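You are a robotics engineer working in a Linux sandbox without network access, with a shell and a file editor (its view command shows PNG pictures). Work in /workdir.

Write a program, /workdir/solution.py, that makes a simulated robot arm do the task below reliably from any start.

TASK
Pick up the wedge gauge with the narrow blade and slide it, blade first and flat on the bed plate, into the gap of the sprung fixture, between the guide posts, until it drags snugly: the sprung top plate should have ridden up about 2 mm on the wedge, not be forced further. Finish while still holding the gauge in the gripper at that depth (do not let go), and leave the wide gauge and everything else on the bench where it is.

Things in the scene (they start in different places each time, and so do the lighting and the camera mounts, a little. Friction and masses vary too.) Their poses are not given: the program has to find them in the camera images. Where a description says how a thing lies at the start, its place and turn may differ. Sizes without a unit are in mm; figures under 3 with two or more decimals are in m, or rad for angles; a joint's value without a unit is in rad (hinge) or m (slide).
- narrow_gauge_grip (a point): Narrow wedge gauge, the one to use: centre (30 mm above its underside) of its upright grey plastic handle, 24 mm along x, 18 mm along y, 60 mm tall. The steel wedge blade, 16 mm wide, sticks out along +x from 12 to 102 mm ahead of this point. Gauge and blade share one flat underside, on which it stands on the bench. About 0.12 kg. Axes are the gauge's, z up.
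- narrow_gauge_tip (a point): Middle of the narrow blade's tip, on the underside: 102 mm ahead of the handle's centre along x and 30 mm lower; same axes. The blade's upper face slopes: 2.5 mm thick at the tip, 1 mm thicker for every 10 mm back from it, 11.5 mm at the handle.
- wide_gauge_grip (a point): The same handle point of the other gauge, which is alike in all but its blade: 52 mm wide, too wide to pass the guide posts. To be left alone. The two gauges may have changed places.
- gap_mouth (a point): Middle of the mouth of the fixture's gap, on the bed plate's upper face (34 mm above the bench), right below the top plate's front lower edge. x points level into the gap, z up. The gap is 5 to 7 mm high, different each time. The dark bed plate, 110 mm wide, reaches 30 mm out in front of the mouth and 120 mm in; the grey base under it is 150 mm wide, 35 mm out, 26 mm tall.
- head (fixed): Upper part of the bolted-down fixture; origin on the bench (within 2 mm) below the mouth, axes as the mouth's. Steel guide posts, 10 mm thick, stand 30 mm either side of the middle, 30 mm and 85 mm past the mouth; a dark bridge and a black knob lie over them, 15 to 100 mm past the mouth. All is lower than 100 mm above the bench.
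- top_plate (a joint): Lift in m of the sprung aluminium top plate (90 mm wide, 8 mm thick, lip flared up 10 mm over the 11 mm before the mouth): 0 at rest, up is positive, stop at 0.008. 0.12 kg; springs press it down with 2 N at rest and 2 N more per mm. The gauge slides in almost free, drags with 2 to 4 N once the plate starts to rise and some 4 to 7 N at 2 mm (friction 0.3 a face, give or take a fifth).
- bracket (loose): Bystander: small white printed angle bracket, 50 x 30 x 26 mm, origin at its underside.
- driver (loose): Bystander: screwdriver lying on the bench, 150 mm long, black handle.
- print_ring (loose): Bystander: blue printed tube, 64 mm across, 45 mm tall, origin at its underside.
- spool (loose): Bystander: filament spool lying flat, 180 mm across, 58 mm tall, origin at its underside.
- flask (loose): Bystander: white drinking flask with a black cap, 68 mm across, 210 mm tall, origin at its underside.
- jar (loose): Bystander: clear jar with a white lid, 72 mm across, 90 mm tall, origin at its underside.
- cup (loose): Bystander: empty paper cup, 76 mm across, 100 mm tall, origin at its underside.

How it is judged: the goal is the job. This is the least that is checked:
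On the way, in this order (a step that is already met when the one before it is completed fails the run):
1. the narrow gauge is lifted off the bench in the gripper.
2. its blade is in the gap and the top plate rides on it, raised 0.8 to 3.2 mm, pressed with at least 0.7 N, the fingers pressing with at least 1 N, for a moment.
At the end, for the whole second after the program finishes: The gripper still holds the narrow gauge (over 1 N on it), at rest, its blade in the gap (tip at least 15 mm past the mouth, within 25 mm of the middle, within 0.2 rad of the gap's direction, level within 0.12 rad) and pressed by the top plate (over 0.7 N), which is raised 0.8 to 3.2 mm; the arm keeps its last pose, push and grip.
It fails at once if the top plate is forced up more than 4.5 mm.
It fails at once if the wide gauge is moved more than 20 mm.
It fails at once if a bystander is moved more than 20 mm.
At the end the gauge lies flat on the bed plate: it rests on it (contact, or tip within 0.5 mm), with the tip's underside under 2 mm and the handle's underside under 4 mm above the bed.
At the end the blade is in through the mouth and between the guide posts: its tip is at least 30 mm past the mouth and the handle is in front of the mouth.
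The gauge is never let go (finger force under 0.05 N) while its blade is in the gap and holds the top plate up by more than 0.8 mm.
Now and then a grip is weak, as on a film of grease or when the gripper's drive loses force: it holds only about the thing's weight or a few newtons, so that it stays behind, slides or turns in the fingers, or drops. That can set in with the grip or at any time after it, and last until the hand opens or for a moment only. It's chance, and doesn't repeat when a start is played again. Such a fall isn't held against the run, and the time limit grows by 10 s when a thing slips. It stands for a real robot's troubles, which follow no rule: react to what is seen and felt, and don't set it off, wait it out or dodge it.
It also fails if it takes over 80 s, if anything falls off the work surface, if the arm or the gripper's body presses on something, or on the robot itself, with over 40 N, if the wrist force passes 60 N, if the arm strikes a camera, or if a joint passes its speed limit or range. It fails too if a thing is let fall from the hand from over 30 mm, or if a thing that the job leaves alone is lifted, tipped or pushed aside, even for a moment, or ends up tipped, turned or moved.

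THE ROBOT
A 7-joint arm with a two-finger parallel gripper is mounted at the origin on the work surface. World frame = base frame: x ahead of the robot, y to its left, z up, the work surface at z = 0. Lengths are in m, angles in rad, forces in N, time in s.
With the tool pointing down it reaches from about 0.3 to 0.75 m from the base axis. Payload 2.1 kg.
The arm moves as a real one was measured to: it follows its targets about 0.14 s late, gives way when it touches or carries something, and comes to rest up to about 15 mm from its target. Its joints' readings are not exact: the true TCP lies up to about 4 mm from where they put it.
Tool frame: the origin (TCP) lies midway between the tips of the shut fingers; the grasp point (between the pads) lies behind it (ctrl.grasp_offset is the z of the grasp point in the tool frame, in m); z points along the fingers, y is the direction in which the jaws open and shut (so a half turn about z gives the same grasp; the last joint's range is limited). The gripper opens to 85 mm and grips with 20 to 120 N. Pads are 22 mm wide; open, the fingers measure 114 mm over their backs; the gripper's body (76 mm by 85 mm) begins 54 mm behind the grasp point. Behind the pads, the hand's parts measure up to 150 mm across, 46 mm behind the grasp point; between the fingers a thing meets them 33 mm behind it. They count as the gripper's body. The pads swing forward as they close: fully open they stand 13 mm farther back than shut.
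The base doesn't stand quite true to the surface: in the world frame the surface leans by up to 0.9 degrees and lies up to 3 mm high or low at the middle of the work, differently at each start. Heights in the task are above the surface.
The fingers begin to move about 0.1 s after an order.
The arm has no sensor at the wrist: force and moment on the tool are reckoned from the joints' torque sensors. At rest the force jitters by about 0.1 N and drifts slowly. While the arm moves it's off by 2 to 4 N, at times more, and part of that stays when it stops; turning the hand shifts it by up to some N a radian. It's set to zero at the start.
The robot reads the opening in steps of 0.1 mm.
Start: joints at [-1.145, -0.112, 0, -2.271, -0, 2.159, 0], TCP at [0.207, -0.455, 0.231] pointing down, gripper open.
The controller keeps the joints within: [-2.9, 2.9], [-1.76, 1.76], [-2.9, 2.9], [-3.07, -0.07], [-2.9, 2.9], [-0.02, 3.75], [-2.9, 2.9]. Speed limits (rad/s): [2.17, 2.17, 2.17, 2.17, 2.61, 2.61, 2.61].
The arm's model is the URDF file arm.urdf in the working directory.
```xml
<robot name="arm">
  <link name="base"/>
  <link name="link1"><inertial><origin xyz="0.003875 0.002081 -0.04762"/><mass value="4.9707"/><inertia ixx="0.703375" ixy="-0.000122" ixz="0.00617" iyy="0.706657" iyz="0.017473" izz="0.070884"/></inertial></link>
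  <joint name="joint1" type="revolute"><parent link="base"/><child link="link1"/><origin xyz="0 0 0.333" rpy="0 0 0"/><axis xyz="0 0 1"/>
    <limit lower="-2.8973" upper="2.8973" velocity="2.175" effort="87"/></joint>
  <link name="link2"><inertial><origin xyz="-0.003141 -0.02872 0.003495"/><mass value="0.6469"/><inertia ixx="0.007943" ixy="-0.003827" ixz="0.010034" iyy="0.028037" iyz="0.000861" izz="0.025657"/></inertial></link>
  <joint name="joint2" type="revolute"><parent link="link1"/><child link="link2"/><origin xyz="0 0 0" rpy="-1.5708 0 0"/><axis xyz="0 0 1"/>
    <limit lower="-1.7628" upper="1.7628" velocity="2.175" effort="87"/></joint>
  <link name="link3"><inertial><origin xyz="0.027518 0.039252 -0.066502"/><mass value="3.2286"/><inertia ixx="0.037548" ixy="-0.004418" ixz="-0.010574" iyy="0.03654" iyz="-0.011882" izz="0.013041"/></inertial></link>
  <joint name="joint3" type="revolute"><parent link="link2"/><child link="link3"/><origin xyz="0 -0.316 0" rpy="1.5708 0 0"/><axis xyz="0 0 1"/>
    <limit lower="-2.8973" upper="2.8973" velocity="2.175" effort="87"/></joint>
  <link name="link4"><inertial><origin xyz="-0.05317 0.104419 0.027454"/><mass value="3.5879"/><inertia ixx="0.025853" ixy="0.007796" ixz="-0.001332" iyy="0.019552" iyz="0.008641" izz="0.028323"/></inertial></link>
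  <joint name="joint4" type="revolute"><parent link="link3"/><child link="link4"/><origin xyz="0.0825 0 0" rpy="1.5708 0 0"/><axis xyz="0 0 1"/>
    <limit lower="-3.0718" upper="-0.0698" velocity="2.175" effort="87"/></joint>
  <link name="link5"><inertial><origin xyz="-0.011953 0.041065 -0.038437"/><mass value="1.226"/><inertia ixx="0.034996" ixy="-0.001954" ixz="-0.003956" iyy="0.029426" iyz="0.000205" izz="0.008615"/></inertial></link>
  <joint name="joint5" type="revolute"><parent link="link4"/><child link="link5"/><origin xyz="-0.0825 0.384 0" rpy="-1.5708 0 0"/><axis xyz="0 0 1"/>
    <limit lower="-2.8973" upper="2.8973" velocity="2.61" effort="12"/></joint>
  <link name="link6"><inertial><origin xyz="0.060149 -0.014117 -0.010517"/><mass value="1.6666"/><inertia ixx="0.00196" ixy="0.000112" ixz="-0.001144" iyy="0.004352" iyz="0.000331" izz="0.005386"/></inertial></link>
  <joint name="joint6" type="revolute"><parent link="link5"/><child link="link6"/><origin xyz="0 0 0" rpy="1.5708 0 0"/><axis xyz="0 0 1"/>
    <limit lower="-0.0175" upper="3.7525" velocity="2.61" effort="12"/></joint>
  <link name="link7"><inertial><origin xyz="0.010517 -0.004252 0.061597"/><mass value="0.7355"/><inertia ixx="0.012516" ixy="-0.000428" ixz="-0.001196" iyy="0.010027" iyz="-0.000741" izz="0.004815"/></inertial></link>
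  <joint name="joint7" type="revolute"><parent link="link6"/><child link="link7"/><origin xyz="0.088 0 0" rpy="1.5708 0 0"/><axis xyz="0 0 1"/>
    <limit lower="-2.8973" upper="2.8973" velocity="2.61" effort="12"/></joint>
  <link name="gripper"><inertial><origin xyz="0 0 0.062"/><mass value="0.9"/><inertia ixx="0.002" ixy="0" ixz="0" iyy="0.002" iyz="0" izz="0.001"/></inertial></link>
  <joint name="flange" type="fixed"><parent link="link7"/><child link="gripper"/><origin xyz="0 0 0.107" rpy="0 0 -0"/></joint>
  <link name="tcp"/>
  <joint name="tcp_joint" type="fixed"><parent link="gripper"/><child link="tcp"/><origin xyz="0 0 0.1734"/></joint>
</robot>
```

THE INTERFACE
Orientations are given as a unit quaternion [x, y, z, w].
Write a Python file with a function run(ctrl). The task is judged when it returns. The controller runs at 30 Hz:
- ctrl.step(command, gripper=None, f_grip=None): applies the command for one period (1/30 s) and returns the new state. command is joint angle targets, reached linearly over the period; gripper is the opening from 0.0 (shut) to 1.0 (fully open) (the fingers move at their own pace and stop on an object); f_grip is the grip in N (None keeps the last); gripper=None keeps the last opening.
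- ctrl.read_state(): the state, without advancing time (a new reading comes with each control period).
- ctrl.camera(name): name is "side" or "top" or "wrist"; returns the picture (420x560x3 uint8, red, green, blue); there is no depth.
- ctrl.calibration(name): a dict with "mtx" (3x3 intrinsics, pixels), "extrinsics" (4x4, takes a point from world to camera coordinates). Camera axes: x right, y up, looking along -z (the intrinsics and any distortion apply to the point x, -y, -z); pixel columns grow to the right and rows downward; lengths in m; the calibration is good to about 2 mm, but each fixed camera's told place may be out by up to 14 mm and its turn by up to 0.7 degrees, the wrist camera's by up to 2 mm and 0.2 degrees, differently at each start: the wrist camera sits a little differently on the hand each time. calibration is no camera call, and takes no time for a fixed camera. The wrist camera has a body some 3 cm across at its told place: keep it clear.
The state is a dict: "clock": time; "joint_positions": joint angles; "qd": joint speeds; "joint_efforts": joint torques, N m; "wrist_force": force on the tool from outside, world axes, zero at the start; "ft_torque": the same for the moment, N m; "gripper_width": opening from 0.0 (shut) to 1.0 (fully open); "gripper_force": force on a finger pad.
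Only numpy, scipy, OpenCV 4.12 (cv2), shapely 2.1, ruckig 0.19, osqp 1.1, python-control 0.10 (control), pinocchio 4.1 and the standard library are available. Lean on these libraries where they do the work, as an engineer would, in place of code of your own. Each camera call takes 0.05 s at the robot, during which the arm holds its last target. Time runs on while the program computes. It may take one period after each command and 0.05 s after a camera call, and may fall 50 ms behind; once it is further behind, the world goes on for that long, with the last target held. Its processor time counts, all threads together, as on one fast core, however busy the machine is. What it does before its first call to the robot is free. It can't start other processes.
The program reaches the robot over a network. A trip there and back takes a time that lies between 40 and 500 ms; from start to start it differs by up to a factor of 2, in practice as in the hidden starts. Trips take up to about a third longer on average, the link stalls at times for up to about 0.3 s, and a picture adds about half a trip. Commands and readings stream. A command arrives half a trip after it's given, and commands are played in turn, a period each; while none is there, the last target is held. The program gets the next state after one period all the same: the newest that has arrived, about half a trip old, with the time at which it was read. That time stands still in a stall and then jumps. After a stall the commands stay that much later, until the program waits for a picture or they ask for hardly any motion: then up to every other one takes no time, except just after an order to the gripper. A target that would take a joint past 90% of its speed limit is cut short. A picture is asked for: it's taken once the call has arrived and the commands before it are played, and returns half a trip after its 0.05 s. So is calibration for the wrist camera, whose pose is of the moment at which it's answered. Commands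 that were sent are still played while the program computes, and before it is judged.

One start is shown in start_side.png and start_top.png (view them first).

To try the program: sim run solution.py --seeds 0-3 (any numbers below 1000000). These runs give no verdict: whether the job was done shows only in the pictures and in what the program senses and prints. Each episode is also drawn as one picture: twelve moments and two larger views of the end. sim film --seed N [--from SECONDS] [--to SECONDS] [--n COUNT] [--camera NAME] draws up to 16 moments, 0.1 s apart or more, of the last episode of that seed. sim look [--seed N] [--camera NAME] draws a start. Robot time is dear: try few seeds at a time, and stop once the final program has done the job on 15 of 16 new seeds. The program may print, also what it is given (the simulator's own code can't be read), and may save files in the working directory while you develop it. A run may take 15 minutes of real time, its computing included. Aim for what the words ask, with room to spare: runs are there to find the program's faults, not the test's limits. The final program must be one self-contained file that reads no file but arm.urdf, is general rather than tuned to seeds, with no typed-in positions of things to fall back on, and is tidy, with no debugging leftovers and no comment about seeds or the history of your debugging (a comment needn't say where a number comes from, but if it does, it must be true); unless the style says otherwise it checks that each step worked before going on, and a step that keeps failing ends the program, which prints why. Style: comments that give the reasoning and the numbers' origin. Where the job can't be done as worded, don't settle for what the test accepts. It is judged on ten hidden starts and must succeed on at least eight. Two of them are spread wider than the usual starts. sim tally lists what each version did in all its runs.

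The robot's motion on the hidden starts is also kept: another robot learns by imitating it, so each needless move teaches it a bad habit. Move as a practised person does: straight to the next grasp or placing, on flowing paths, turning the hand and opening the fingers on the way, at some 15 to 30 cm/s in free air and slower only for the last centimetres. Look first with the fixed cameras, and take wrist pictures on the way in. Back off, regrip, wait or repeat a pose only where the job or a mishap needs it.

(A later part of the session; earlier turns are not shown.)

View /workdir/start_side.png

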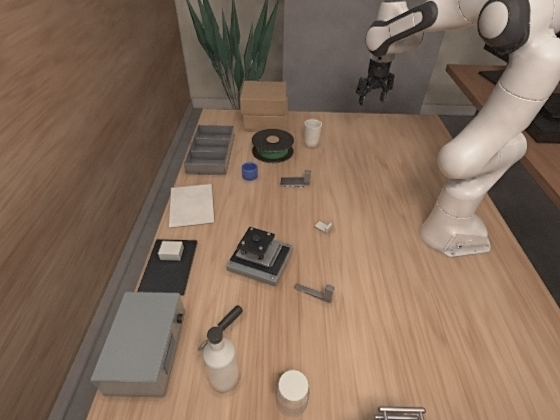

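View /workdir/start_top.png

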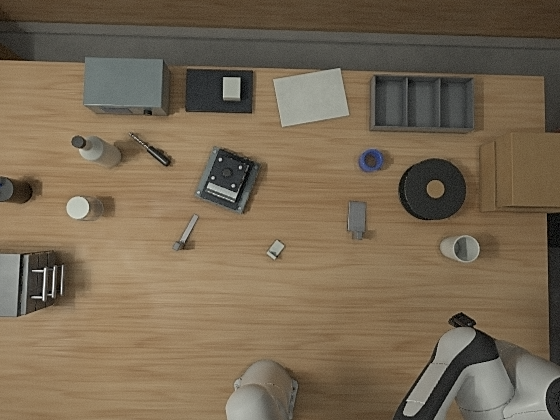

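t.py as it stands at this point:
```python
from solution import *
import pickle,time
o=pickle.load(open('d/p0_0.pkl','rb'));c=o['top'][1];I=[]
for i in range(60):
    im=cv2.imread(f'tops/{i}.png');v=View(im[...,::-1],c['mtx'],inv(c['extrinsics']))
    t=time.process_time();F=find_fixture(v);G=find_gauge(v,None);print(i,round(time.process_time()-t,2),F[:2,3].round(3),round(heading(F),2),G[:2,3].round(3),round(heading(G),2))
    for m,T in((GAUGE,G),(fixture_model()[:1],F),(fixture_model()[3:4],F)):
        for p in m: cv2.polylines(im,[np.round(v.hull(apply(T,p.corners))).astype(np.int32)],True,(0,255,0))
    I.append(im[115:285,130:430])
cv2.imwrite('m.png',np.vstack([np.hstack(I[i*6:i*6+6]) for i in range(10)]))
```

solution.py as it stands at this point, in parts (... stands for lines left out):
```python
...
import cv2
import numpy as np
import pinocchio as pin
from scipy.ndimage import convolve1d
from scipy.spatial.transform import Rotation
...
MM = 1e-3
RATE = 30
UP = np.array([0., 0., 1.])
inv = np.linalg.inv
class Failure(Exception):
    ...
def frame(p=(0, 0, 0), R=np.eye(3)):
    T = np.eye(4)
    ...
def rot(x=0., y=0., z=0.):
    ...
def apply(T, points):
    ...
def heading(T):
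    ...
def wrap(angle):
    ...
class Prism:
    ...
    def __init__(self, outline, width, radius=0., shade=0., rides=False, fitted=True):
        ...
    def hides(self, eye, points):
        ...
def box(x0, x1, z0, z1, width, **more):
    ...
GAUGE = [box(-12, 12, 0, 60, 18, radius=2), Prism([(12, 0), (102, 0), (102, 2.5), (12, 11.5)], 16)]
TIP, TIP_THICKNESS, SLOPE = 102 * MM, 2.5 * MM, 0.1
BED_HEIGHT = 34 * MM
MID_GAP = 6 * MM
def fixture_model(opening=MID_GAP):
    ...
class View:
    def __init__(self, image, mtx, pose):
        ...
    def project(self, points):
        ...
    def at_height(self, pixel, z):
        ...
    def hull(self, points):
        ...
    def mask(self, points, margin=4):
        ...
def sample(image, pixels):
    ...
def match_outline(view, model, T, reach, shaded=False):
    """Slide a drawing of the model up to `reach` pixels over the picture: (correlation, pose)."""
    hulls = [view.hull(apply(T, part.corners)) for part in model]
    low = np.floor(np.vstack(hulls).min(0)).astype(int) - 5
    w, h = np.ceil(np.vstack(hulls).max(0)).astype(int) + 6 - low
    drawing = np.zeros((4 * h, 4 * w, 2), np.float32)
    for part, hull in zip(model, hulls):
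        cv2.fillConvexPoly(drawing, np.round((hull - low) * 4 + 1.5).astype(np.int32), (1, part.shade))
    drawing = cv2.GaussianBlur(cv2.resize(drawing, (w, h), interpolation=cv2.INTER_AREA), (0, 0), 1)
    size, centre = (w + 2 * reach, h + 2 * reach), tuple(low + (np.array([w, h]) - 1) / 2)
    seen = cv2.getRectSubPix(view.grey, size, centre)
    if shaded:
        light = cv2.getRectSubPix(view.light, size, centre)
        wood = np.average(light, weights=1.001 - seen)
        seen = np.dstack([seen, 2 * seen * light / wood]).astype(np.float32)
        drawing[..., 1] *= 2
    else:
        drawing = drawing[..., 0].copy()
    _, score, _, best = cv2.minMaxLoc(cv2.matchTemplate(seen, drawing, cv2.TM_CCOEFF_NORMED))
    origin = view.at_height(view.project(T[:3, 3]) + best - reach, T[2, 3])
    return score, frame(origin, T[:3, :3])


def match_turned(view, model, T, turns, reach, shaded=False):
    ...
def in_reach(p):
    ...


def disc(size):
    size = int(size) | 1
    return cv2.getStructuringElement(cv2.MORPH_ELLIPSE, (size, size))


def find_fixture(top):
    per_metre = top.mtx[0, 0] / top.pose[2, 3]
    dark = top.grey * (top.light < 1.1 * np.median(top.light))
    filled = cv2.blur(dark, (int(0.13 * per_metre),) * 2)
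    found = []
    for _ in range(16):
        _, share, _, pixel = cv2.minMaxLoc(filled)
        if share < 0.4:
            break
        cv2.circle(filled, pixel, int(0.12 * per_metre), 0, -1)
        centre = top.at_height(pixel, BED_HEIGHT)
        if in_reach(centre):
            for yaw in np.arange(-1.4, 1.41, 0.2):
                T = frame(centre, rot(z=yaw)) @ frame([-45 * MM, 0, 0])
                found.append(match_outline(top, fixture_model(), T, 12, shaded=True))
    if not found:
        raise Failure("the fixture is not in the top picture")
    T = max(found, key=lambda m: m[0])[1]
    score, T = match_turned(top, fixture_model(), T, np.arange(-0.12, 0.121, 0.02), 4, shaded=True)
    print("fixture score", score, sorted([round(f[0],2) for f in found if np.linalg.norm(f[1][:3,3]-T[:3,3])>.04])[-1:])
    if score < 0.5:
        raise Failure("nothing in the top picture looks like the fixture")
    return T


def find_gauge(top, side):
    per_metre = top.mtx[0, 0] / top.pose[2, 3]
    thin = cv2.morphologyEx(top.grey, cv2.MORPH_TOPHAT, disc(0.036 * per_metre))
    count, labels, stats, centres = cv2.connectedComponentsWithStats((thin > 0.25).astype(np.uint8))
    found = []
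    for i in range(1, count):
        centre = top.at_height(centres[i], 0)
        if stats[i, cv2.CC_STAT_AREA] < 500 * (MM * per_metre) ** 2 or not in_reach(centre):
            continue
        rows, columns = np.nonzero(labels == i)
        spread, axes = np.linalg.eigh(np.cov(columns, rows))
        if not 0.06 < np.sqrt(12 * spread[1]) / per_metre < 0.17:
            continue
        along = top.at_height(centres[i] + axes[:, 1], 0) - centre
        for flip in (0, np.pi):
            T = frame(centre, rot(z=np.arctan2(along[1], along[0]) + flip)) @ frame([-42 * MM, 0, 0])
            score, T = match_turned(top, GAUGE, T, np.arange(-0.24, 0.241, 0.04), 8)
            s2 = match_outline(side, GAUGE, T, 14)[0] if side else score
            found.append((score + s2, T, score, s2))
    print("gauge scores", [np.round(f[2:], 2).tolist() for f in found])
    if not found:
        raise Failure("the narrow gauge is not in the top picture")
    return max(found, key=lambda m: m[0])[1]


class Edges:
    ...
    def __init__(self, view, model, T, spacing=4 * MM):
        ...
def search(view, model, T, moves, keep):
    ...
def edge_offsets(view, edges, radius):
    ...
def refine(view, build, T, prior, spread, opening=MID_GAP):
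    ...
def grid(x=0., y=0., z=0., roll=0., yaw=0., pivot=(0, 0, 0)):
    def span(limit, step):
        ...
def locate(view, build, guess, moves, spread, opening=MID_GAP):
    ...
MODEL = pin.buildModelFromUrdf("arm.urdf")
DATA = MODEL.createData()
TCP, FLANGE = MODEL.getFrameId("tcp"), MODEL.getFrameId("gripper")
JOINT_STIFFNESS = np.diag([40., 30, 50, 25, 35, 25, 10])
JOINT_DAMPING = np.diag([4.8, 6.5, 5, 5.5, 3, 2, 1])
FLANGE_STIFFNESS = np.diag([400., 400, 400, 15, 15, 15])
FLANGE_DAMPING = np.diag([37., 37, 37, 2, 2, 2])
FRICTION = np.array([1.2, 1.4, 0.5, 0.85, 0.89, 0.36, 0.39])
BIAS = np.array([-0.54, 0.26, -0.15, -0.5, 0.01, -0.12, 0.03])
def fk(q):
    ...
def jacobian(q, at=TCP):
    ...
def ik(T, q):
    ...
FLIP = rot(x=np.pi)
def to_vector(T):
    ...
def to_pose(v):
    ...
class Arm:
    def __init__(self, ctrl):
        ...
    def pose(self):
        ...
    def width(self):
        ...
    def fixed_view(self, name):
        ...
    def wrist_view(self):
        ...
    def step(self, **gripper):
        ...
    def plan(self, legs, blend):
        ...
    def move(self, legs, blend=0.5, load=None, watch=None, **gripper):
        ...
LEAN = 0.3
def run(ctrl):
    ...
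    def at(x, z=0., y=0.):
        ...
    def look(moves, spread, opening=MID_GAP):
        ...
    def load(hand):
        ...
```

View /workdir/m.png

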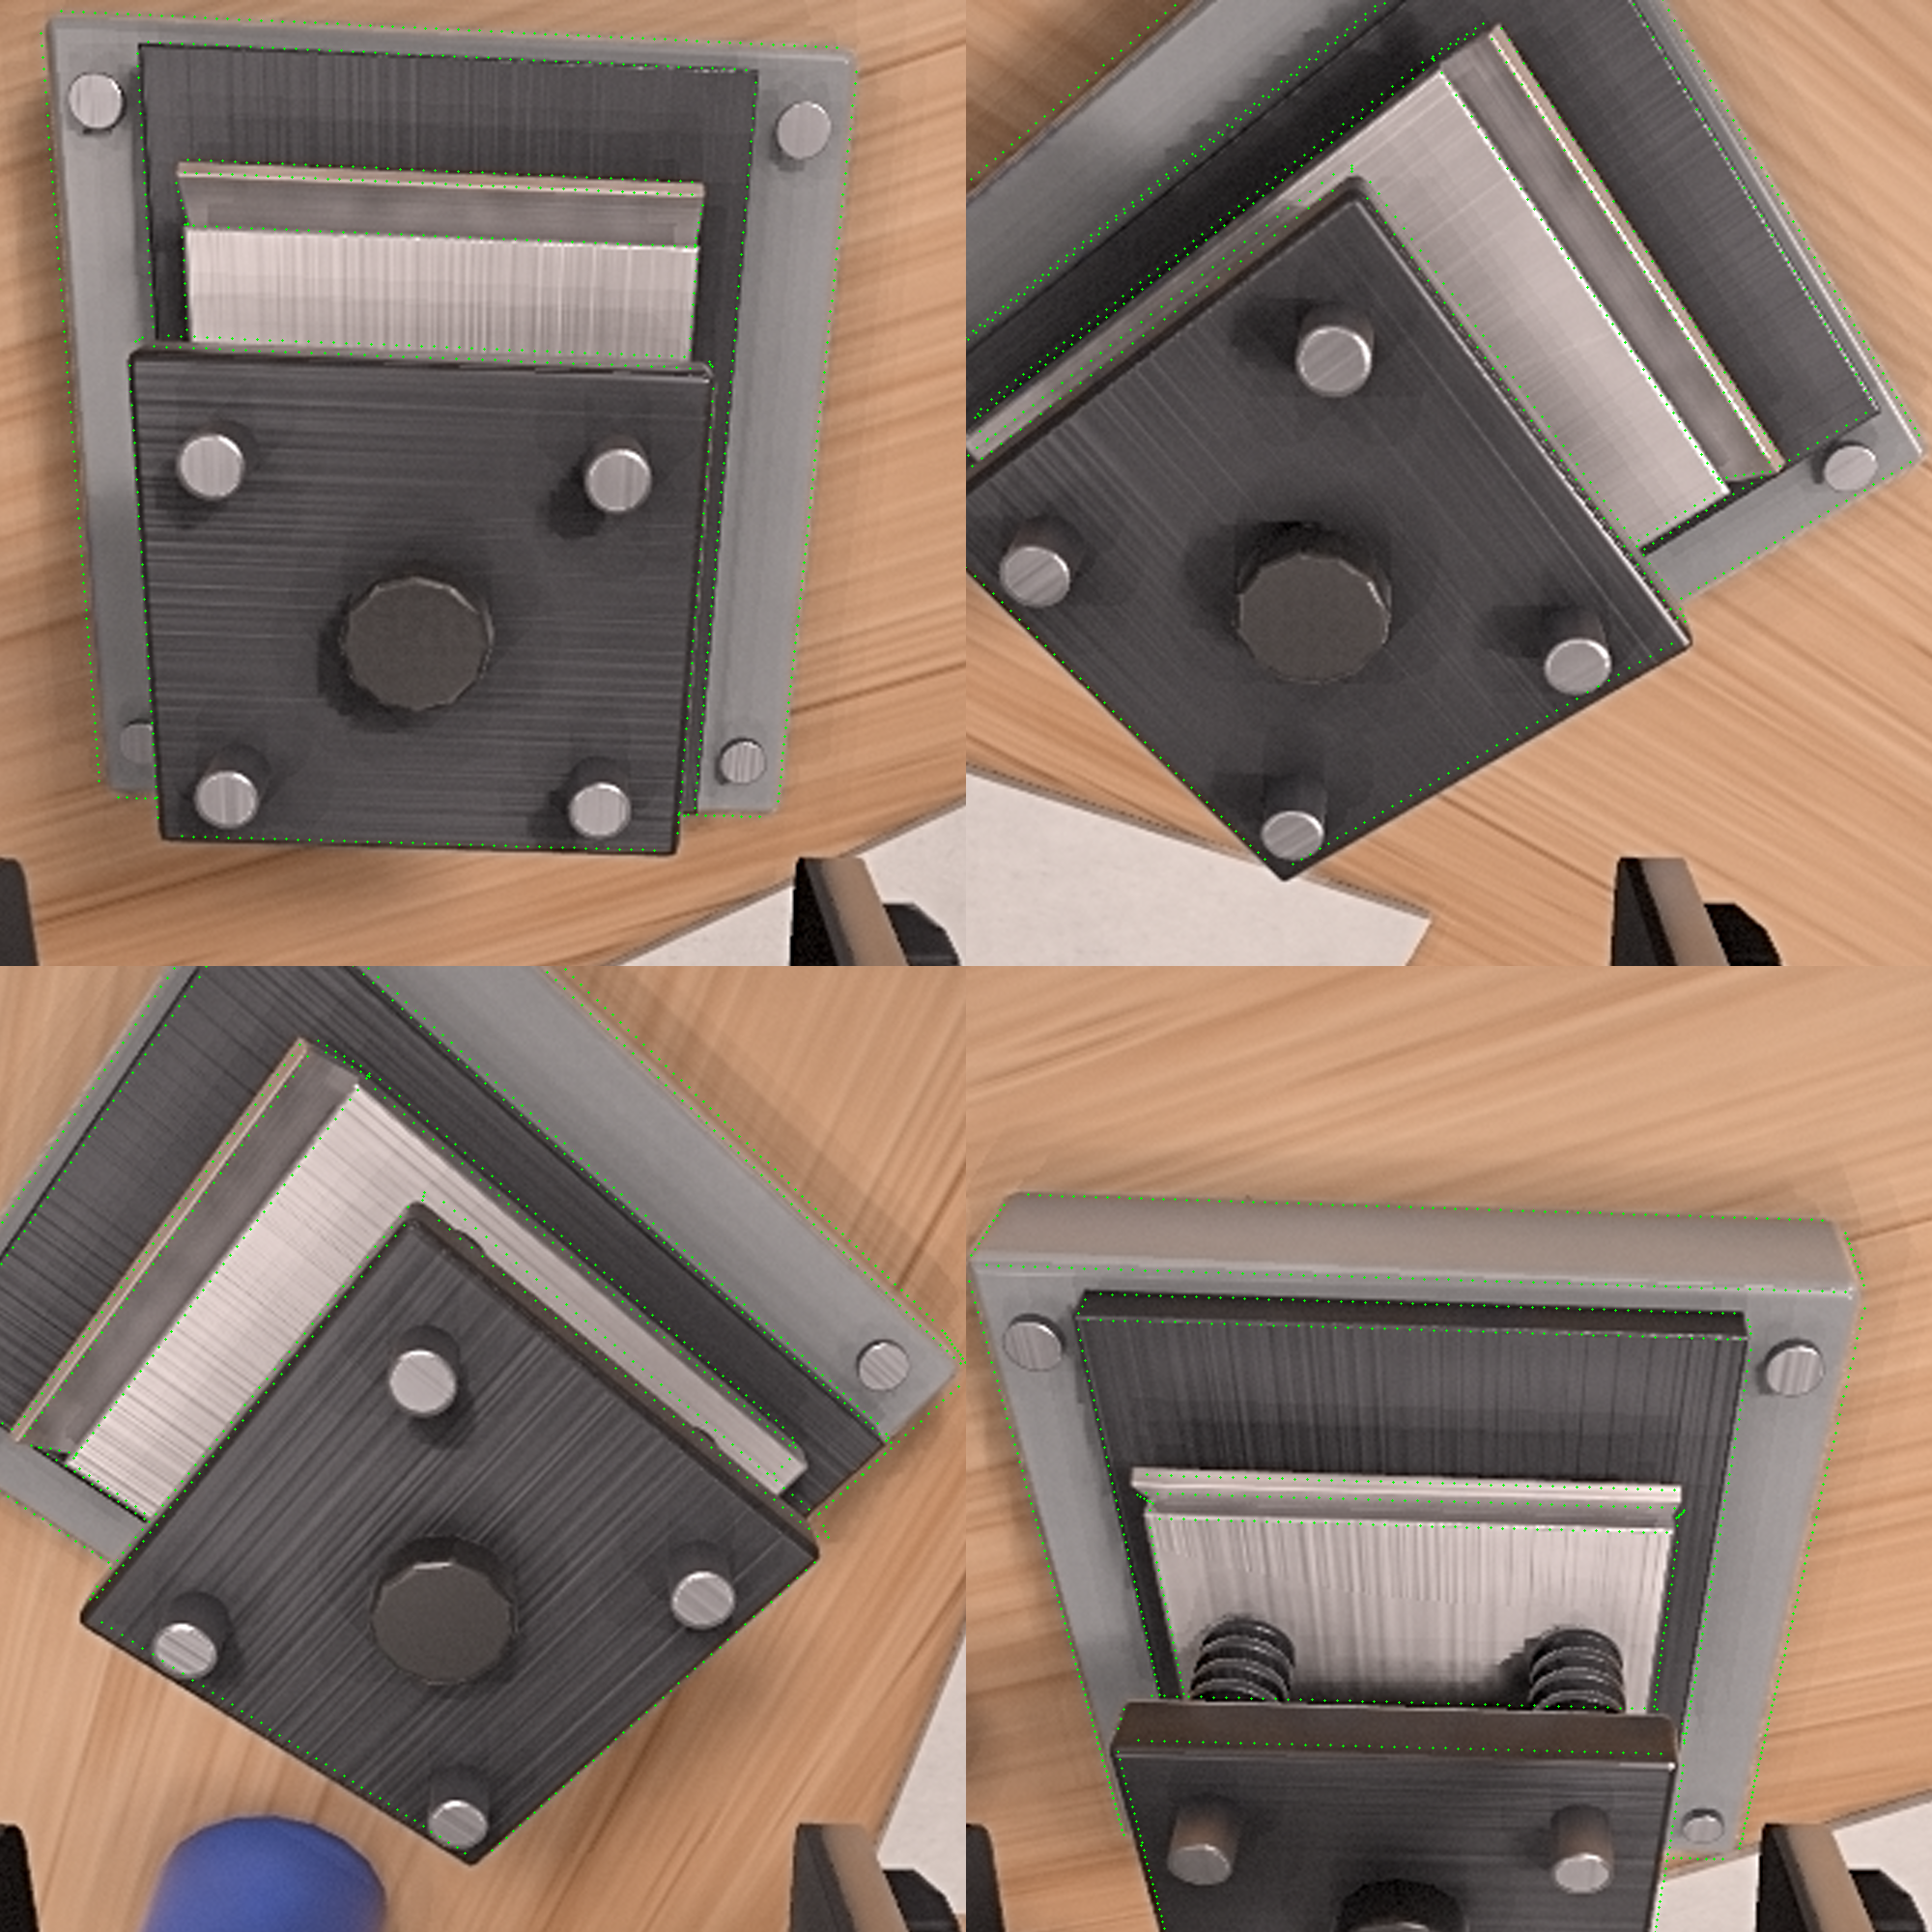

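```bash
cd /workdir; python3 - <<'E'
s=open('solution.py').read()
a=s.index('def find_fixture');b=s.index('    if not found:\n        raise Failure("the fixture is not')
s=s[:a]+'''def find_fixture(top):
    per_metre = top.mtx[0, 0] / top.pose[2, 3]
    dark = top.grey * (top.light < np.median(top.light[top.grey < 0.1]))
    filled = cv2.blur(dark, (int(0.13 * per_metre),) * 2)
    found = []
    while True:
        _, share, _, pixel = cv2.minMaxLoc(filled)
        if share < 0.35:
            break
        cv2.circle(filled, pixel, int(0.1 * per_metre), 0, -1)
        centre = top.at_height(pixel, BED_HEIGHT)
        if in_reach(centre):
            for yaw in np.arange(-1.4, 1.41, 0.2):
                T = frame(centre, rot(z=yaw)) @ frame([-45 * MM, 0, 0])
                found.append(match_outline(top, fixture_model(), T, 14, shaded=True))
'''+s[b:]
s=s.replace('''        wood = np.average(light, weights=1.001 - seen)
        seen = np.dstack([seen, 2 * seen * light / wood]).astype(np.float32)
        drawing[..., 1] *= 2
    else:
        drawing = drawing[..., 0].copy()
    _, score, _, best = cv2.minMaxLoc(cv2.matchTemplate(seen, drawing, cv2.TM_CCOEFF_NORMED))
''','''        scores = (scores + cv2.matchTemplate(light, drawing[..., 1].copy(), cv2.TM_CCOEFF_NORMED)) / 2
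    _, score, _, best = cv2.minMaxLoc(scores)
''').replace('''    seen = cv2.getRectSubPix(view.grey, size, centre)
''','''    seen = cv2.getRectSubPix(view.grey, size, centre)
    scores = cv2.matchTemplate(seen, drawing[..., 0].copy(), cv2.TM_CCOEFF_NORMED)
''').replace("drawing = np.zeros((4 * h, 4 * w, 2), np.float32)","drawing = np.zeros((4 * h, 4 * w, 2), np.float32)\n    drawing[..., 1] = 1").replace("shade=0.8","shade=0.7").replace("shade=1.1","shade=0.9").replace("shade=1.0","shade=0.9")
s=s.replace('''        along = top.at_height(centres[i] + axes''','''        around = cv2.getRectSubPix(top.light, (int(0.15 * per_metre),) * 2, tuple(centres[i]))
        print('dark', round(np.percentile(top.light[rows, columns], 30) / np.median(around), 2), end=' ')
        along = top.at_height(centres[i] + axes''')
open('solution.py','w').write(s)
E
python3 t.py | paste - - - | cut -c1-260
```

View /workdir/m.png

```text
fixture score 0.8920453786849976 [0.74]	dark 0.49 dark 0.68 dark 0.82 dark 1.27 gauge scores [[0.85, 0.85], [0.84, 0.84], [0.35, 0.35], [0.4, 0.4], [0.88, 0.88], [0.95, 0.95], [0.45, 0.45], [0.27, 0.27]]	0 0.28 [ 0.613 -0.114] -0.38 [ 0.405 -0.332] 0.05
fixture score 0.916947603225708 [0.81]	dark 0.48 dark 0.6 dark 0.84 dark 1.02 gauge scores [[0.8, 0.8], [0.75, 0.75], [0.39, 0.39], [0.4, 0.4], [0.95, 0.95], [0.97, 0.97], [0.49, 0.49], [0.32, 0.32]]	1 0.29 [ 0.546 -0.025] 0.3 [ 0.399 -0.224] 0.41
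fixture score 0.9180104732513428 [0.79]	dark 0.44 dark 0.54 dark 0.86 dark 1.16 gauge scores [[0.74, 0.74], [0.74, 0.74], [0.4, 0.4], [0.41, 0.41], [0.84, 0.84], [0.9, 0.9], [0.46, 0.46], [0.3, 0.3]]	2 0.31 [0.583 0.075] -0.34 [0.459 0.35 ] 0.36
fixture score 0.8911123275756836 [0.79]	dark 0.53 dark 0.57 dark 0.79 dark 1.08 gauge scores [[0.71, 0.71], [0.72, 0.72], [0.31, 0.31], [0.46, 0.46], [0.92, 0.92], [0.95, 0.95], [0.45, 0.45], [0.34, 0.34]]	3 0.32 [ 0.6   -0.163] 0.02 [ 0.397 -0.22 ] -0.13
fixture score 0.8295900821685791 [0.71]	dark 0.72 dark 0.34 dark 0.75 dark 0.84 gauge scores [[0.35, 0.35], [0.38, 0.38], [0.68, 0.68], [0.75, 0.75], [0.87, 0.87], [0.93, 0.93], [0.41, 0.41], [0.34, 0.34]]	4 0.33 [ 0.641 -0.02 ] -0.32 [0.515 0.172] 0.28
fixture score 0.894689679145813 [0.74]	dark 0.61 dark 0.43 dark 0.77 dark 0.99 gauge scores [[0.39, 0.39], [0.41, 0.41], [0.83, 0.83], [0.76, 0.76], [0.91, 0.91], [0.93, 0.93], [0.35, 0.35], [0.27, 0.27]]	5 0.25 [ 0.641 -0.017] -0.14 [0.462 0.206] -0.29
fixture score 0.8888341188430786 [0.71]	dark 0.68 dark 0.43 dark 0.96 dark 0.84 dark 0.78 dark 0.95 gauge scores [[0.34, 0.34], [0.37, 0.37], [0.74, 0.74], [0.76, 0.76], [0.51, 0.51], [0.58, 0.58], [0.89, 0.89], [0.94, 0.94], [0.29, 0.29], [0.28, 0.28], [0.38,
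fixture score 0.8888626098632812 [0.76]	dark 0.49 dark 0.5 dark 0.79 dark 0.89 dark 0.92 gauge scores [[0.79, 0.79], [0.78, 0.78], [0.35, 0.35], [0.42, 0.42], [0.88, 0.88], [0.91, 0.91], [0.34, 0.34], [0.3, 0.3], [0.38, 0.38], [0.33, 0.33]]	7 0.32 [0.526 0.02 
fixture score 0.9200558662414551 [0.76]	dark 0.49 dark 0.34 dark 0.86 dark 0.74 dark 0.98 gauge scores [[0.36, 0.36], [0.38, 0.38], [0.73, 0.73], [0.74, 0.74], [0.83, 0.83], [0.92, 0.92], [0.38, 0.38], [0.32, 0.32], [0.37, 0.37], [0.33, 0.33]]	8 0.35 [0.619 0.
fixture score 0.8535823822021484 [0.75]	dark 0.57 dark 0.52 dark 0.41 dark 0.88 dark 1.15 dark 0.88 gauge scores [[0.39, 0.39], [0.4, 0.4], [0.68, 0.68], [0.62, 0.62], [0.43, 0.43], [0.53, 0.53], [0.82, 0.82], [0.95, 0.95], [0.44, 0.44], [0.35, 0.35], [0.31, 0
fixture score 0.9064656496047974 [0.76]	dark 0.61 dark 0.55 dark 0.8 dark 0.98 gauge scores [[0.37, 0.37], [0.39, 0.39], [0.8, 0.8], [0.75, 0.75], [0.9, 0.9], [0.94, 0.94], [0.46, 0.46], [0.32, 0.32]]	10 0.23 [0.624 0.033] -0.3 [ 0.464 -0.246] 0.2
fixture score 0.9285760521888733 [0.81]	dark 0.64 dark 0.32 dark 0.74 dark 0.86 gauge scores [[0.36, 0.36], [0.38, 0.38], [0.75, 0.75], [0.71, 0.71], [0.85, 0.85], [0.89, 0.89], [0.31, 0.31], [0.33, 0.33]]	11 0.28 [0.582 0.022] -0.32 [ 0.358 -0.373] -0.0
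fixture score 0.850085973739624 [0.72]	dark 0.42 dark 0.45 dark 0.92 dark 0.98 gauge scores [[0.36, 0.36], [0.45, 0.45], [0.78, 0.78], [0.66, 0.66], [0.88, 0.88], [0.93, 0.93], [0.36, 0.36], [0.36, 0.36]]	12 0.2 [0.623 0.178] -0.26 [ 0.499 -0.255] -0.28
fixture score 0.8902270793914795 [0.74]	dark 0.67 dark 0.65 dark 0.99 dark 1.09 dark 1.94 gauge scores [[0.38, 0.38], [0.44, 0.44], [0.72, 0.72], [0.77, 0.77], [0.84, 0.84], [0.87, 0.87], [0.43, 0.43], [0.36, 0.36], [0.4, 0.4], [0.35, 0.35]]	13 0.24 [0.633 0.0
fixture score 0.7741796970367432 [0.69]	dark 0.43 dark 0.46 dark 0.88 dark 0.77 dark 0.99 gauge scores [[0.41, 0.41], [0.39, 0.39], [0.84, 0.84], [0.82, 0.82], [0.92, 0.92], [0.95, 0.95], [0.34, 0.34], [0.34, 0.34], [0.36, 0.36], [0.31, 0.31]]	14 0.29 [ 0.662 
fixture score 0.8579137325286865 [0.78]	dark 0.54 dark 0.48 dark 0.91 dark 0.89 dark 1.32 gauge scores [[0.36, 0.36], [0.42, 0.42], [0.69, 0.69], [0.59, 0.59], [0.83, 0.83], [0.96, 0.96], [0.36, 0.36], [0.34, 0.34], [0.37, 0.37], [0.34, 0.34]]	15 0.23 [0.628 0
fixture score 0.8665981292724609 [0.75]	dark 0.53 dark 0.37 dark 0.9 dark 0.71 gauge scores [[0.36, 0.36], [0.39, 0.39], [0.74, 0.74], [0.67, 0.67], [0.93, 0.93], [0.98, 0.98], [0.37, 0.37], [0.36, 0.36]]	16 0.28 [ 0.545 -0.103] -0.12 [0.457 0.119] -0.13
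fixture score 0.8630391359329224 [0.71]	dark 0.63 dark 0.51 dark 0.78 dark 1.04 dark 1.26 dark 1.78 gauge scores [[0.38, 0.38], [0.41, 0.41], [0.8, 0.8], [0.79, 0.79], [0.82, 0.82], [0.95, 0.95], [0.35, 0.35], [0.32, 0.32], [0.43, 0.43], [0.36, 0.36], [0.42, 0
fixture score 0.9067493677139282 [0.75]	dark 0.61 dark 0.4 dark 0.73 dark 0.86 dark 0.44 gauge scores [[0.36, 0.36], [0.35, 0.35], [0.83, 0.83], [0.81, 0.81], [0.85, 0.85], [0.93, 0.93], [0.43, 0.43], [0.38, 0.38], [0.3, 0.3], [0.34, 0.34]]	18 0.34 [ 0.599 -0.
fixture score 0.8789803981781006 [0.79]	dark 0.55 dark 0.51 dark 0.78 dark 0.92 dark 1.51 gauge scores [[0.38, 0.38], [0.44, 0.44], [0.76, 0.76], [0.73, 0.73], [0.85, 0.85], [0.94, 0.94], [0.33, 0.33], [0.31, 0.31], [0.35, 0.35], [0.31, 0.31]]	19 0.21 [0.612 0
fixture score 0.8836930394172668 [0.73]	dark 0.41 dark 0.64 dark 0.86 dark 0.94 gauge scores [[0.71, 0.71], [0.53, 0.53], [0.36, 0.36], [0.39, 0.39], [0.93, 0.93], [0.96, 0.96], [0.35, 0.35], [0.34, 0.34]]	20 0.22 [0.579 0.016] 0.04 [0.477 0.202] -0.22
fixture score 0.846829354763031 [0.74]	dark 0.72 dark 0.6 dark 0.91 dark 0.9 dark 0.87 dark 0.94 dark 1.22 dark 0.34 gauge scores [[0.73, 0.73], [0.79, 0.79], [0.44, 0.44], [0.44, 0.44], [0.91, 0.91], [0.9, 0.9], [0.41, 0.41], [0.4, 0.4], [0.32, 0.32], [0.29, 
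fixture score 0.8261103630065918 [0.76]	dark 0.51 dark 0.57 dark 0.81 dark 1.02 gauge scores [[0.38, 0.38], [0.39, 0.39], [0.71, 0.71], [0.75, 0.75], [0.86, 0.86], [0.95, 0.95], [0.5, 0.5], [0.31, 0.31]]	22 0.28 [0.612 0.007] 0.12 [ 0.451 -0.376] 0.13
fixture score 0.852624773979187 [0.76]	dark 0.48 dark 0.36 dark 0.89 dark 0.81 dark 1.09 gauge scores [[0.35, 0.35], [0.37, 0.37], [0.76, 0.76], [0.7, 0.7], [0.82, 0.82], [0.9, 0.9], [0.41, 0.41], [0.37, 0.37], [0.42, 0.42], [0.35, 0.35]]	23 0.32 [ 0.608 -0.01
fixture score 0.8844828605651855 [0.77]	dark 0.55 dark 0.56 dark 0.83 dark 0.91 dark 1.18 gauge scores [[0.67, 0.67], [0.71, 0.71], [0.37, 0.37], [0.44, 0.44], [0.95, 0.95], [0.98, 0.98], [0.3, 0.3], [0.2, 0.2], [0.33, 0.33], [0.27, 0.27]]	24 0.28 [ 0.56  -0.0
fixture score 0.8205152750015259 [0.75]	dark 0.5 dark 0.43 dark 0.96 dark 0.86 dark 0.91 gauge scores [[0.32, 0.32], [0.39, 0.39], [0.67, 0.67], [0.59, 0.59], [0.59, 0.59], [0.59, 0.59], [0.92, 0.92], [0.94, 0.94], [0.39, 0.39], [0.38, 0.38]]	25 0.25 [ 0.526 -
fixture score 0.9098324775695801 [0.75]	dark 0.67 dark 0.44 dark 0.8 dark 0.88 dark 1.02 gauge scores [[0.35, 0.35], [0.38, 0.38], [0.82, 0.82], [0.79, 0.79], [0.91, 0.91], [0.94, 0.94], [0.36, 0.36], [0.34, 0.34], [0.43, 0.43], [0.36, 0.36]]	26 0.36 [0.642 0.
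fixture score 0.826799750328064 [0.71]	dark 0.53 dark 0.47 dark 0.87 dark 0.99 gauge scores [[0.87, 0.87], [0.81, 0.81], [0.41, 0.41], [0.38, 0.38], [0.83, 0.83], [0.93, 0.93], [0.37, 0.37], [0.34, 0.34]]	27 0.32 [0.663 0.059] -0.18 [ 0.583 -0.245] -0.18
fixture score 0.8834877014160156 [0.77]	dark 0.41 dark 0.38 dark 0.86 dark 0.92 gauge scores [[0.4, 0.4], [0.39, 0.39], [0.81, 0.81], [0.76, 0.76], [0.94, 0.94], [0.96, 0.96], [0.38, 0.38], [0.38, 0.38]]	28 0.32 [ 0.537 -0.045] -0.36 [0.455 0.188] -0.22
fixture score 0.8554365634918213 [0.72]	dark 0.5 dark 0.43 dark 0.88 dark 1.14 dark 0.28 gauge scores [[0.39, 0.39], [0.41, 0.41], [0.61, 0.61], [0.69, 0.69], [0.93, 0.93], [0.97, 0.97], [0.45, 0.45], [0.32, 0.32], [0.21, 0.21], [0.29, 0.29]]	29 0.39 [ 0.494 -
fixture score 0.8641212582588196 [0.72]	dark 0.47 dark 0.44 dark 0.94 dark 0.92 gauge scores [[0.39, 0.39], [0.51, 0.51], [0.72, 0.72], [0.69, 0.69], [0.9, 0.9], [0.95, 0.95], [0.37, 0.37], [0.37, 0.37]]	30 0.24 [ 0.573 -0.031] 0.1 [ 0.552 -0.173] -0.04
fixture score 0.8505595922470093 [0.7]	dark 0.62 dark 0.34 dark 0.81 dark 0.91 gauge scores [[0.36, 0.36], [0.38, 0.38], [0.77, 0.77], [0.69, 0.69], [0.86, 0.86], [0.89, 0.89], [0.33, 0.33], [0.31, 0.31]]	31 0.32 [ 0.637 -0.073] -0.04 [ 0.454 -0.313] 0.06
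fixture score 0.8309320211410522 [0.68]	dark 0.64 dark 0.99 dark 0.93 dark 1.14 gauge scores [[0.39, 0.39], [0.44, 0.44], [0.73, 0.73], [0.8, 0.8], [0.3, 0.3], [0.32, 0.32], [0.24, 0.24], [0.39, 0.39]]	32 0.23 [0.589 0.087] -0.14 [0.505 0.399] -0.05
fixture score 0.9007551670074463 [0.72]	dark 0.65 dark 0.43 dark 0.68 dark 0.92 dark 1.44 dark 0.12 gauge scores [[0.36, 0.36], [0.39, 0.39], [0.85, 0.85], [0.79, 0.79], [0.86, 0.86], [0.89, 0.89], [0.47, 0.47], [0.39, 0.39], [0.44, 0.44], [0.4, 0.4], [0.27, 0
fixture score 0.8385114669799805 [0.73]	dark 0.44 dark 0.54 dark 0.87 dark 0.88 gauge scores [[0.68, 0.68], [0.7, 0.7], [0.34, 0.34], [0.39, 0.39], [0.92, 0.92], [0.95, 0.95], [0.43, 0.43], [0.38, 0.38]]	34 0.2 [0.599 0.154] 0.1 [0.432 0.161] 0.35
fixture score 0.9052153825759888 [0.75]	dark 0.54 dark 0.75 dark 0.84 dark 0.87 dark 1.27 gauge scores [[0.83, 0.83], [0.83, 0.83], [0.35, 0.35], [0.37, 0.37], [0.93, 0.93], [0.95, 0.95], [0.37, 0.37], [0.35, 0.35], [0.4, 0.4], [0.38, 0.38]]	35 0.3 [ 0.526 -0.
fixture score 0.8306868672370911 [0.75]	dark 0.55 dark 0.55 dark 0.84 dark 0.83 dark 1.0 dark 0.39 gauge scores [[0.33, 0.33], [0.36, 0.36], [0.85, 0.85], [0.84, 0.84], [0.86, 0.86], [0.93, 0.93], [0.34, 0.34], [0.34, 0.34], [0.39, 0.39], [0.35, 0.35], [0.18, 
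fixture score 0.9295928478240967 [0.78]	dark 0.61 dark 0.57 dark 0.72 dark 0.86 dark 2.03 gauge scores [[0.4, 0.4], [0.42, 0.42], [0.74, 0.74], [0.78, 0.78], [0.92, 0.92], [0.95, 0.95], [0.34, 0.34], [0.28, 0.28], [0.33, 0.33], [0.31, 0.31]]	37 0.27 [ 0.517 -0
fixture score 0.8217118978500366 [0.72]	dark 0.48 dark 0.48 dark 0.98 dark 0.82 dark 0.92 gauge scores [[0.35, 0.35], [0.39, 0.39], [0.81, 0.81], [0.81, 0.81], [0.61, 0.61], [0.58, 0.58], [0.93, 0.93], [0.93, 0.93], [0.34, 0.34], [0.33, 0.33]]	38 0.29 [ 0.533 
fixture score 0.8453149795532227 [0.76]	dark 0.38 dark 0.39 dark 0.86 dark 0.9 gauge scores [[0.33, 0.33], [0.42, 0.42], [0.72, 0.72], [0.72, 0.72], [0.87, 0.87], [0.91, 0.91], [0.35, 0.35], [0.37, 0.37]]	39 0.25 [0.556 0.063] -0.12 [ 0.396 -0.379] 0.3
fixture score 0.8957083821296692 [0.74]	dark 0.57 dark 0.64 dark 0.86 dark 0.83 dark 1.15 dark 0.31 gauge scores [[0.82, 0.82], [0.8, 0.8], [0.36, 0.36], [0.39, 0.39], [0.48, 0.48], [0.45, 0.45], [0.81, 0.81], [0.93, 0.93], [0.41, 0.41], [0.28, 0.28], [0.25, 0
fixture score 0.8108476400375366 [0.7]	dark 0.52 dark 0.64 dark 0.93 dark 0.89 dark 0.79 dark 1.14 gauge scores [[0.8, 0.8], [0.63, 0.63], [0.35, 0.35], [0.44, 0.44], [0.53, 0.53], [0.49, 0.49], [0.9, 0.9], [0.93, 0.93], [0.32, 0.32], [0.31, 0.31], [0.42, 0.42
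fixture score 0.7476314306259155 [0.65]	dark 0.53 dark 0.83 dark 0.85 gauge scores [[0.34, 0.34], [0.39, 0.39], [0.89, 0.89], [0.93, 0.93], [0.31, 0.31], [0.3, 0.3]]	42 0.16 [ 0.657 -0.008] 0.16 [ 0.465 -0.212] -0.26
fixture score 0.9286322593688965 [0.78]	dark 0.6 dark 0.43 dark 0.66 dark 0.84 dark 1.24 dark 0.29 gauge scores [[0.45, 0.45], [0.44, 0.44], [0.8, 0.8], [0.76, 0.76], [0.86, 0.86], [0.89, 0.89], [0.44, 0.44], [0.32, 0.32], [0.38, 0.38], [0.37, 0.37], [0.26, 0.
fixture score 0.905788779258728 [0.82]	dark 0.52 dark 0.42 dark 0.84 dark 1.16 gauge scores [[0.37, 0.37], [0.45, 0.45], [0.6, 0.6], [0.58, 0.58], [0.79, 0.79], [0.84, 0.84], [0.44, 0.44], [0.28, 0.28]]	44 0.28 [ 0.535 -0.001] 0.34 [ 0.566 -0.255] 0.61
fixture score 0.9089242219924927 [0.77]	dark 0.61 dark 0.35 dark 0.7 dark 0.86 dark 0.98 gauge scores [[0.36, 0.36], [0.38, 0.38], [0.78, 0.78], [0.75, 0.75], [0.88, 0.88], [0.92, 0.92], [0.5, 0.5], [0.37, 0.37], [0.54, 0.54], [0.4, 0.4]]	45 0.37 [0.607 0.071]
fixture score 0.8612840175628662 [0.7]	dark 0.6 dark 0.74 dark 0.3 dark 0.8 gauge scores [[0.33, 0.33], [0.42, 0.42], [0.86, 0.86], [0.86, 0.86], [0.77, 0.77], [0.74, 0.74], [0.38, 0.38], [0.37, 0.37]]	46 0.33 [ 0.672 -0.085] 0.08 [ 0.614 -0.262] 0.26
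fixture score 0.861329197883606 [0.74]	dark 0.47 dark 0.54 dark 0.82 dark 0.97 gauge scores [[0.65, 0.65], [0.73, 0.73], [0.36, 0.36], [0.41, 0.41], [0.83, 0.83], [0.9, 0.9], [0.4, 0.4], [0.38, 0.38]]	47 0.18 [0.554 0.139] -0.28 [0.407 0.34 ] 0.36
fixture score 0.800955057144165 [0.76]	dark 0.51 dark 0.58 dark 0.9 dark 1.17 gauge scores [[0.78, 0.78], [0.81, 0.81], [0.38, 0.38], [0.43, 0.43], [0.87, 0.87], [0.87, 0.87], [0.25, 0.25], [0.39, 0.39]]	48 0.22 [0.601 0.101] 0.1 [0.483 0.311] -0.53
fixture score 0.8575328588485718 [0.77]	dark 0.65 dark 0.59 dark 0.81 dark 1.15 gauge scores [[0.39, 0.39], [0.48, 0.48], [0.74, 0.74], [0.78, 0.78], [0.89, 0.89], [0.94, 0.94], [0.41, 0.41], [0.31, 0.31]]	49 0.31 [ 0.59  -0.087] 0.1 [ 0.507 -0.31 ] 0.61
fixture score 0.8519524335861206 [0.69]	dark 0.54 dark 0.36 dark 0.82 dark 0.83 dark 0.22 gauge scores [[0.34, 0.34], [0.42, 0.42], [0.75, 0.75], [0.71, 0.71], [0.93, 0.93], [0.88, 0.88], [0.33, 0.33], [0.32, 0.32], [0.18, 0.18], [0.19, 0.19]]	50 0.25 [0.577 0
fixture score 0.8735277652740479 [0.72]	dark 0.53 dark 0.66 dark 0.82 dark 0.91 dark 1.68 gauge scores [[0.87, 0.87], [0.78, 0.78], [0.39, 0.39], [0.41, 0.41], [0.84, 0.84], [0.96, 0.96], [0.44, 0.44], [0.36, 0.36], [0.43, 0.43], [0.37, 0.37]]	51 0.24 [ 0.534 
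fixture score 0.9231027364730835 [0.82]	dark 0.48 dark 0.32 dark 0.8 dark 0.9 gauge scores [[0.4, 0.4], [0.42, 0.42], [0.71, 0.71], [0.71, 0.71], [0.94, 0.94], [0.92, 0.92], [0.41, 0.41], [0.41, 0.41]]	52 0.25 [0.588 0.022] -0.34 [ 0.577 -0.14 ] -2.47
fixture score 0.8559444546699524 [0.7]	dark 0.4 dark 0.46 dark 0.93 dark 0.78 dark 0.99 gauge scores [[0.83, 0.83], [0.76, 0.76], [0.37, 0.37], [0.42, 0.42], [0.83, 0.83], [0.95, 0.95], [0.38, 0.38], [0.38, 0.38], [0.21, 0.21], [0.32, 0.32]]	53 0.19 [0.61 0.11
fixture score 0.8404587507247925 [0.68]	dark 0.74 dark 0.55 dark 1.02 dark 0.84 dark 0.9 dark 1.22 dark 0.37 gauge scores [[0.33, 0.33], [0.36, 0.36], [0.85, 0.85], [0.82, 0.82], [0.47, 0.47], [0.56, 0.56], [0.85, 0.85], [0.91, 0.91], [0.35, 0.35], [0.33, 0.33
fixture score 0.8686892986297607 [0.71]	dark 0.64 dark 0.46 dark 0.81 dark 1.0 gauge scores [[0.37, 0.37], [0.37, 0.37], [0.88, 0.88], [0.83, 0.83], [0.84, 0.84], [0.94, 0.94], [0.42, 0.42], [0.36, 0.36]]	55 0.23 [0.58  0.092] -0.22 [ 0.577 -0.23 ] -0.26
fixture score 0.8883273005485535 [0.77]	dark 0.58 dark 0.38 dark 0.64 dark 1.01 gauge scores [[0.34, 0.34], [0.38, 0.38], [0.8, 0.8], [0.77, 0.77], [0.87, 0.87], [0.89, 0.89], [0.49, 0.49], [0.27, 0.27]]	56 0.25 [ 0.641 -0.079] 0.14 [0.515 0.303] -0.33
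fixture score 0.8585542440414429 [0.69]	dark 0.57 dark 0.68 dark 0.85 dark 1.05 dark 0.25 gauge scores [[0.8, 0.8], [0.74, 0.74], [0.36, 0.36], [0.4, 0.4], [0.89, 0.89], [0.92, 0.92], [0.28, 0.28], [0.42, 0.42], [0.27, 0.27], [0.31, 0.31]]	57 0.26 [ 0.584 -0.1
fixture score 0.9149066209793091 [0.74]	dark 0.74 dark 0.48 dark 0.71 dark 0.84 dark 1.2 dark 1.3 gauge scores [[0.34, 0.34], [0.37, 0.37], [0.74, 0.74], [0.75, 0.75], [0.84, 0.84], [0.88, 0.88], [0.39, 0.39], [0.33, 0.33], [0.44, 0.44], [0.34, 0.34], [0.43, 0
fixture score 0.7719888687133789 [0.69]	dark 0.64 dark 0.71 dark 0.89 dark 0.9 dark 1.48 gauge scores [[0.37, 0.37], [0.39, 0.39], [0.82, 0.82], [0.78, 0.78], [0.92, 0.92], [0.93, 0.93], [0.45, 0.45], [0.31, 0.31], [0.44, 0.44], [0.34, 0.34]]	59 0.28 [0.64  0.
```

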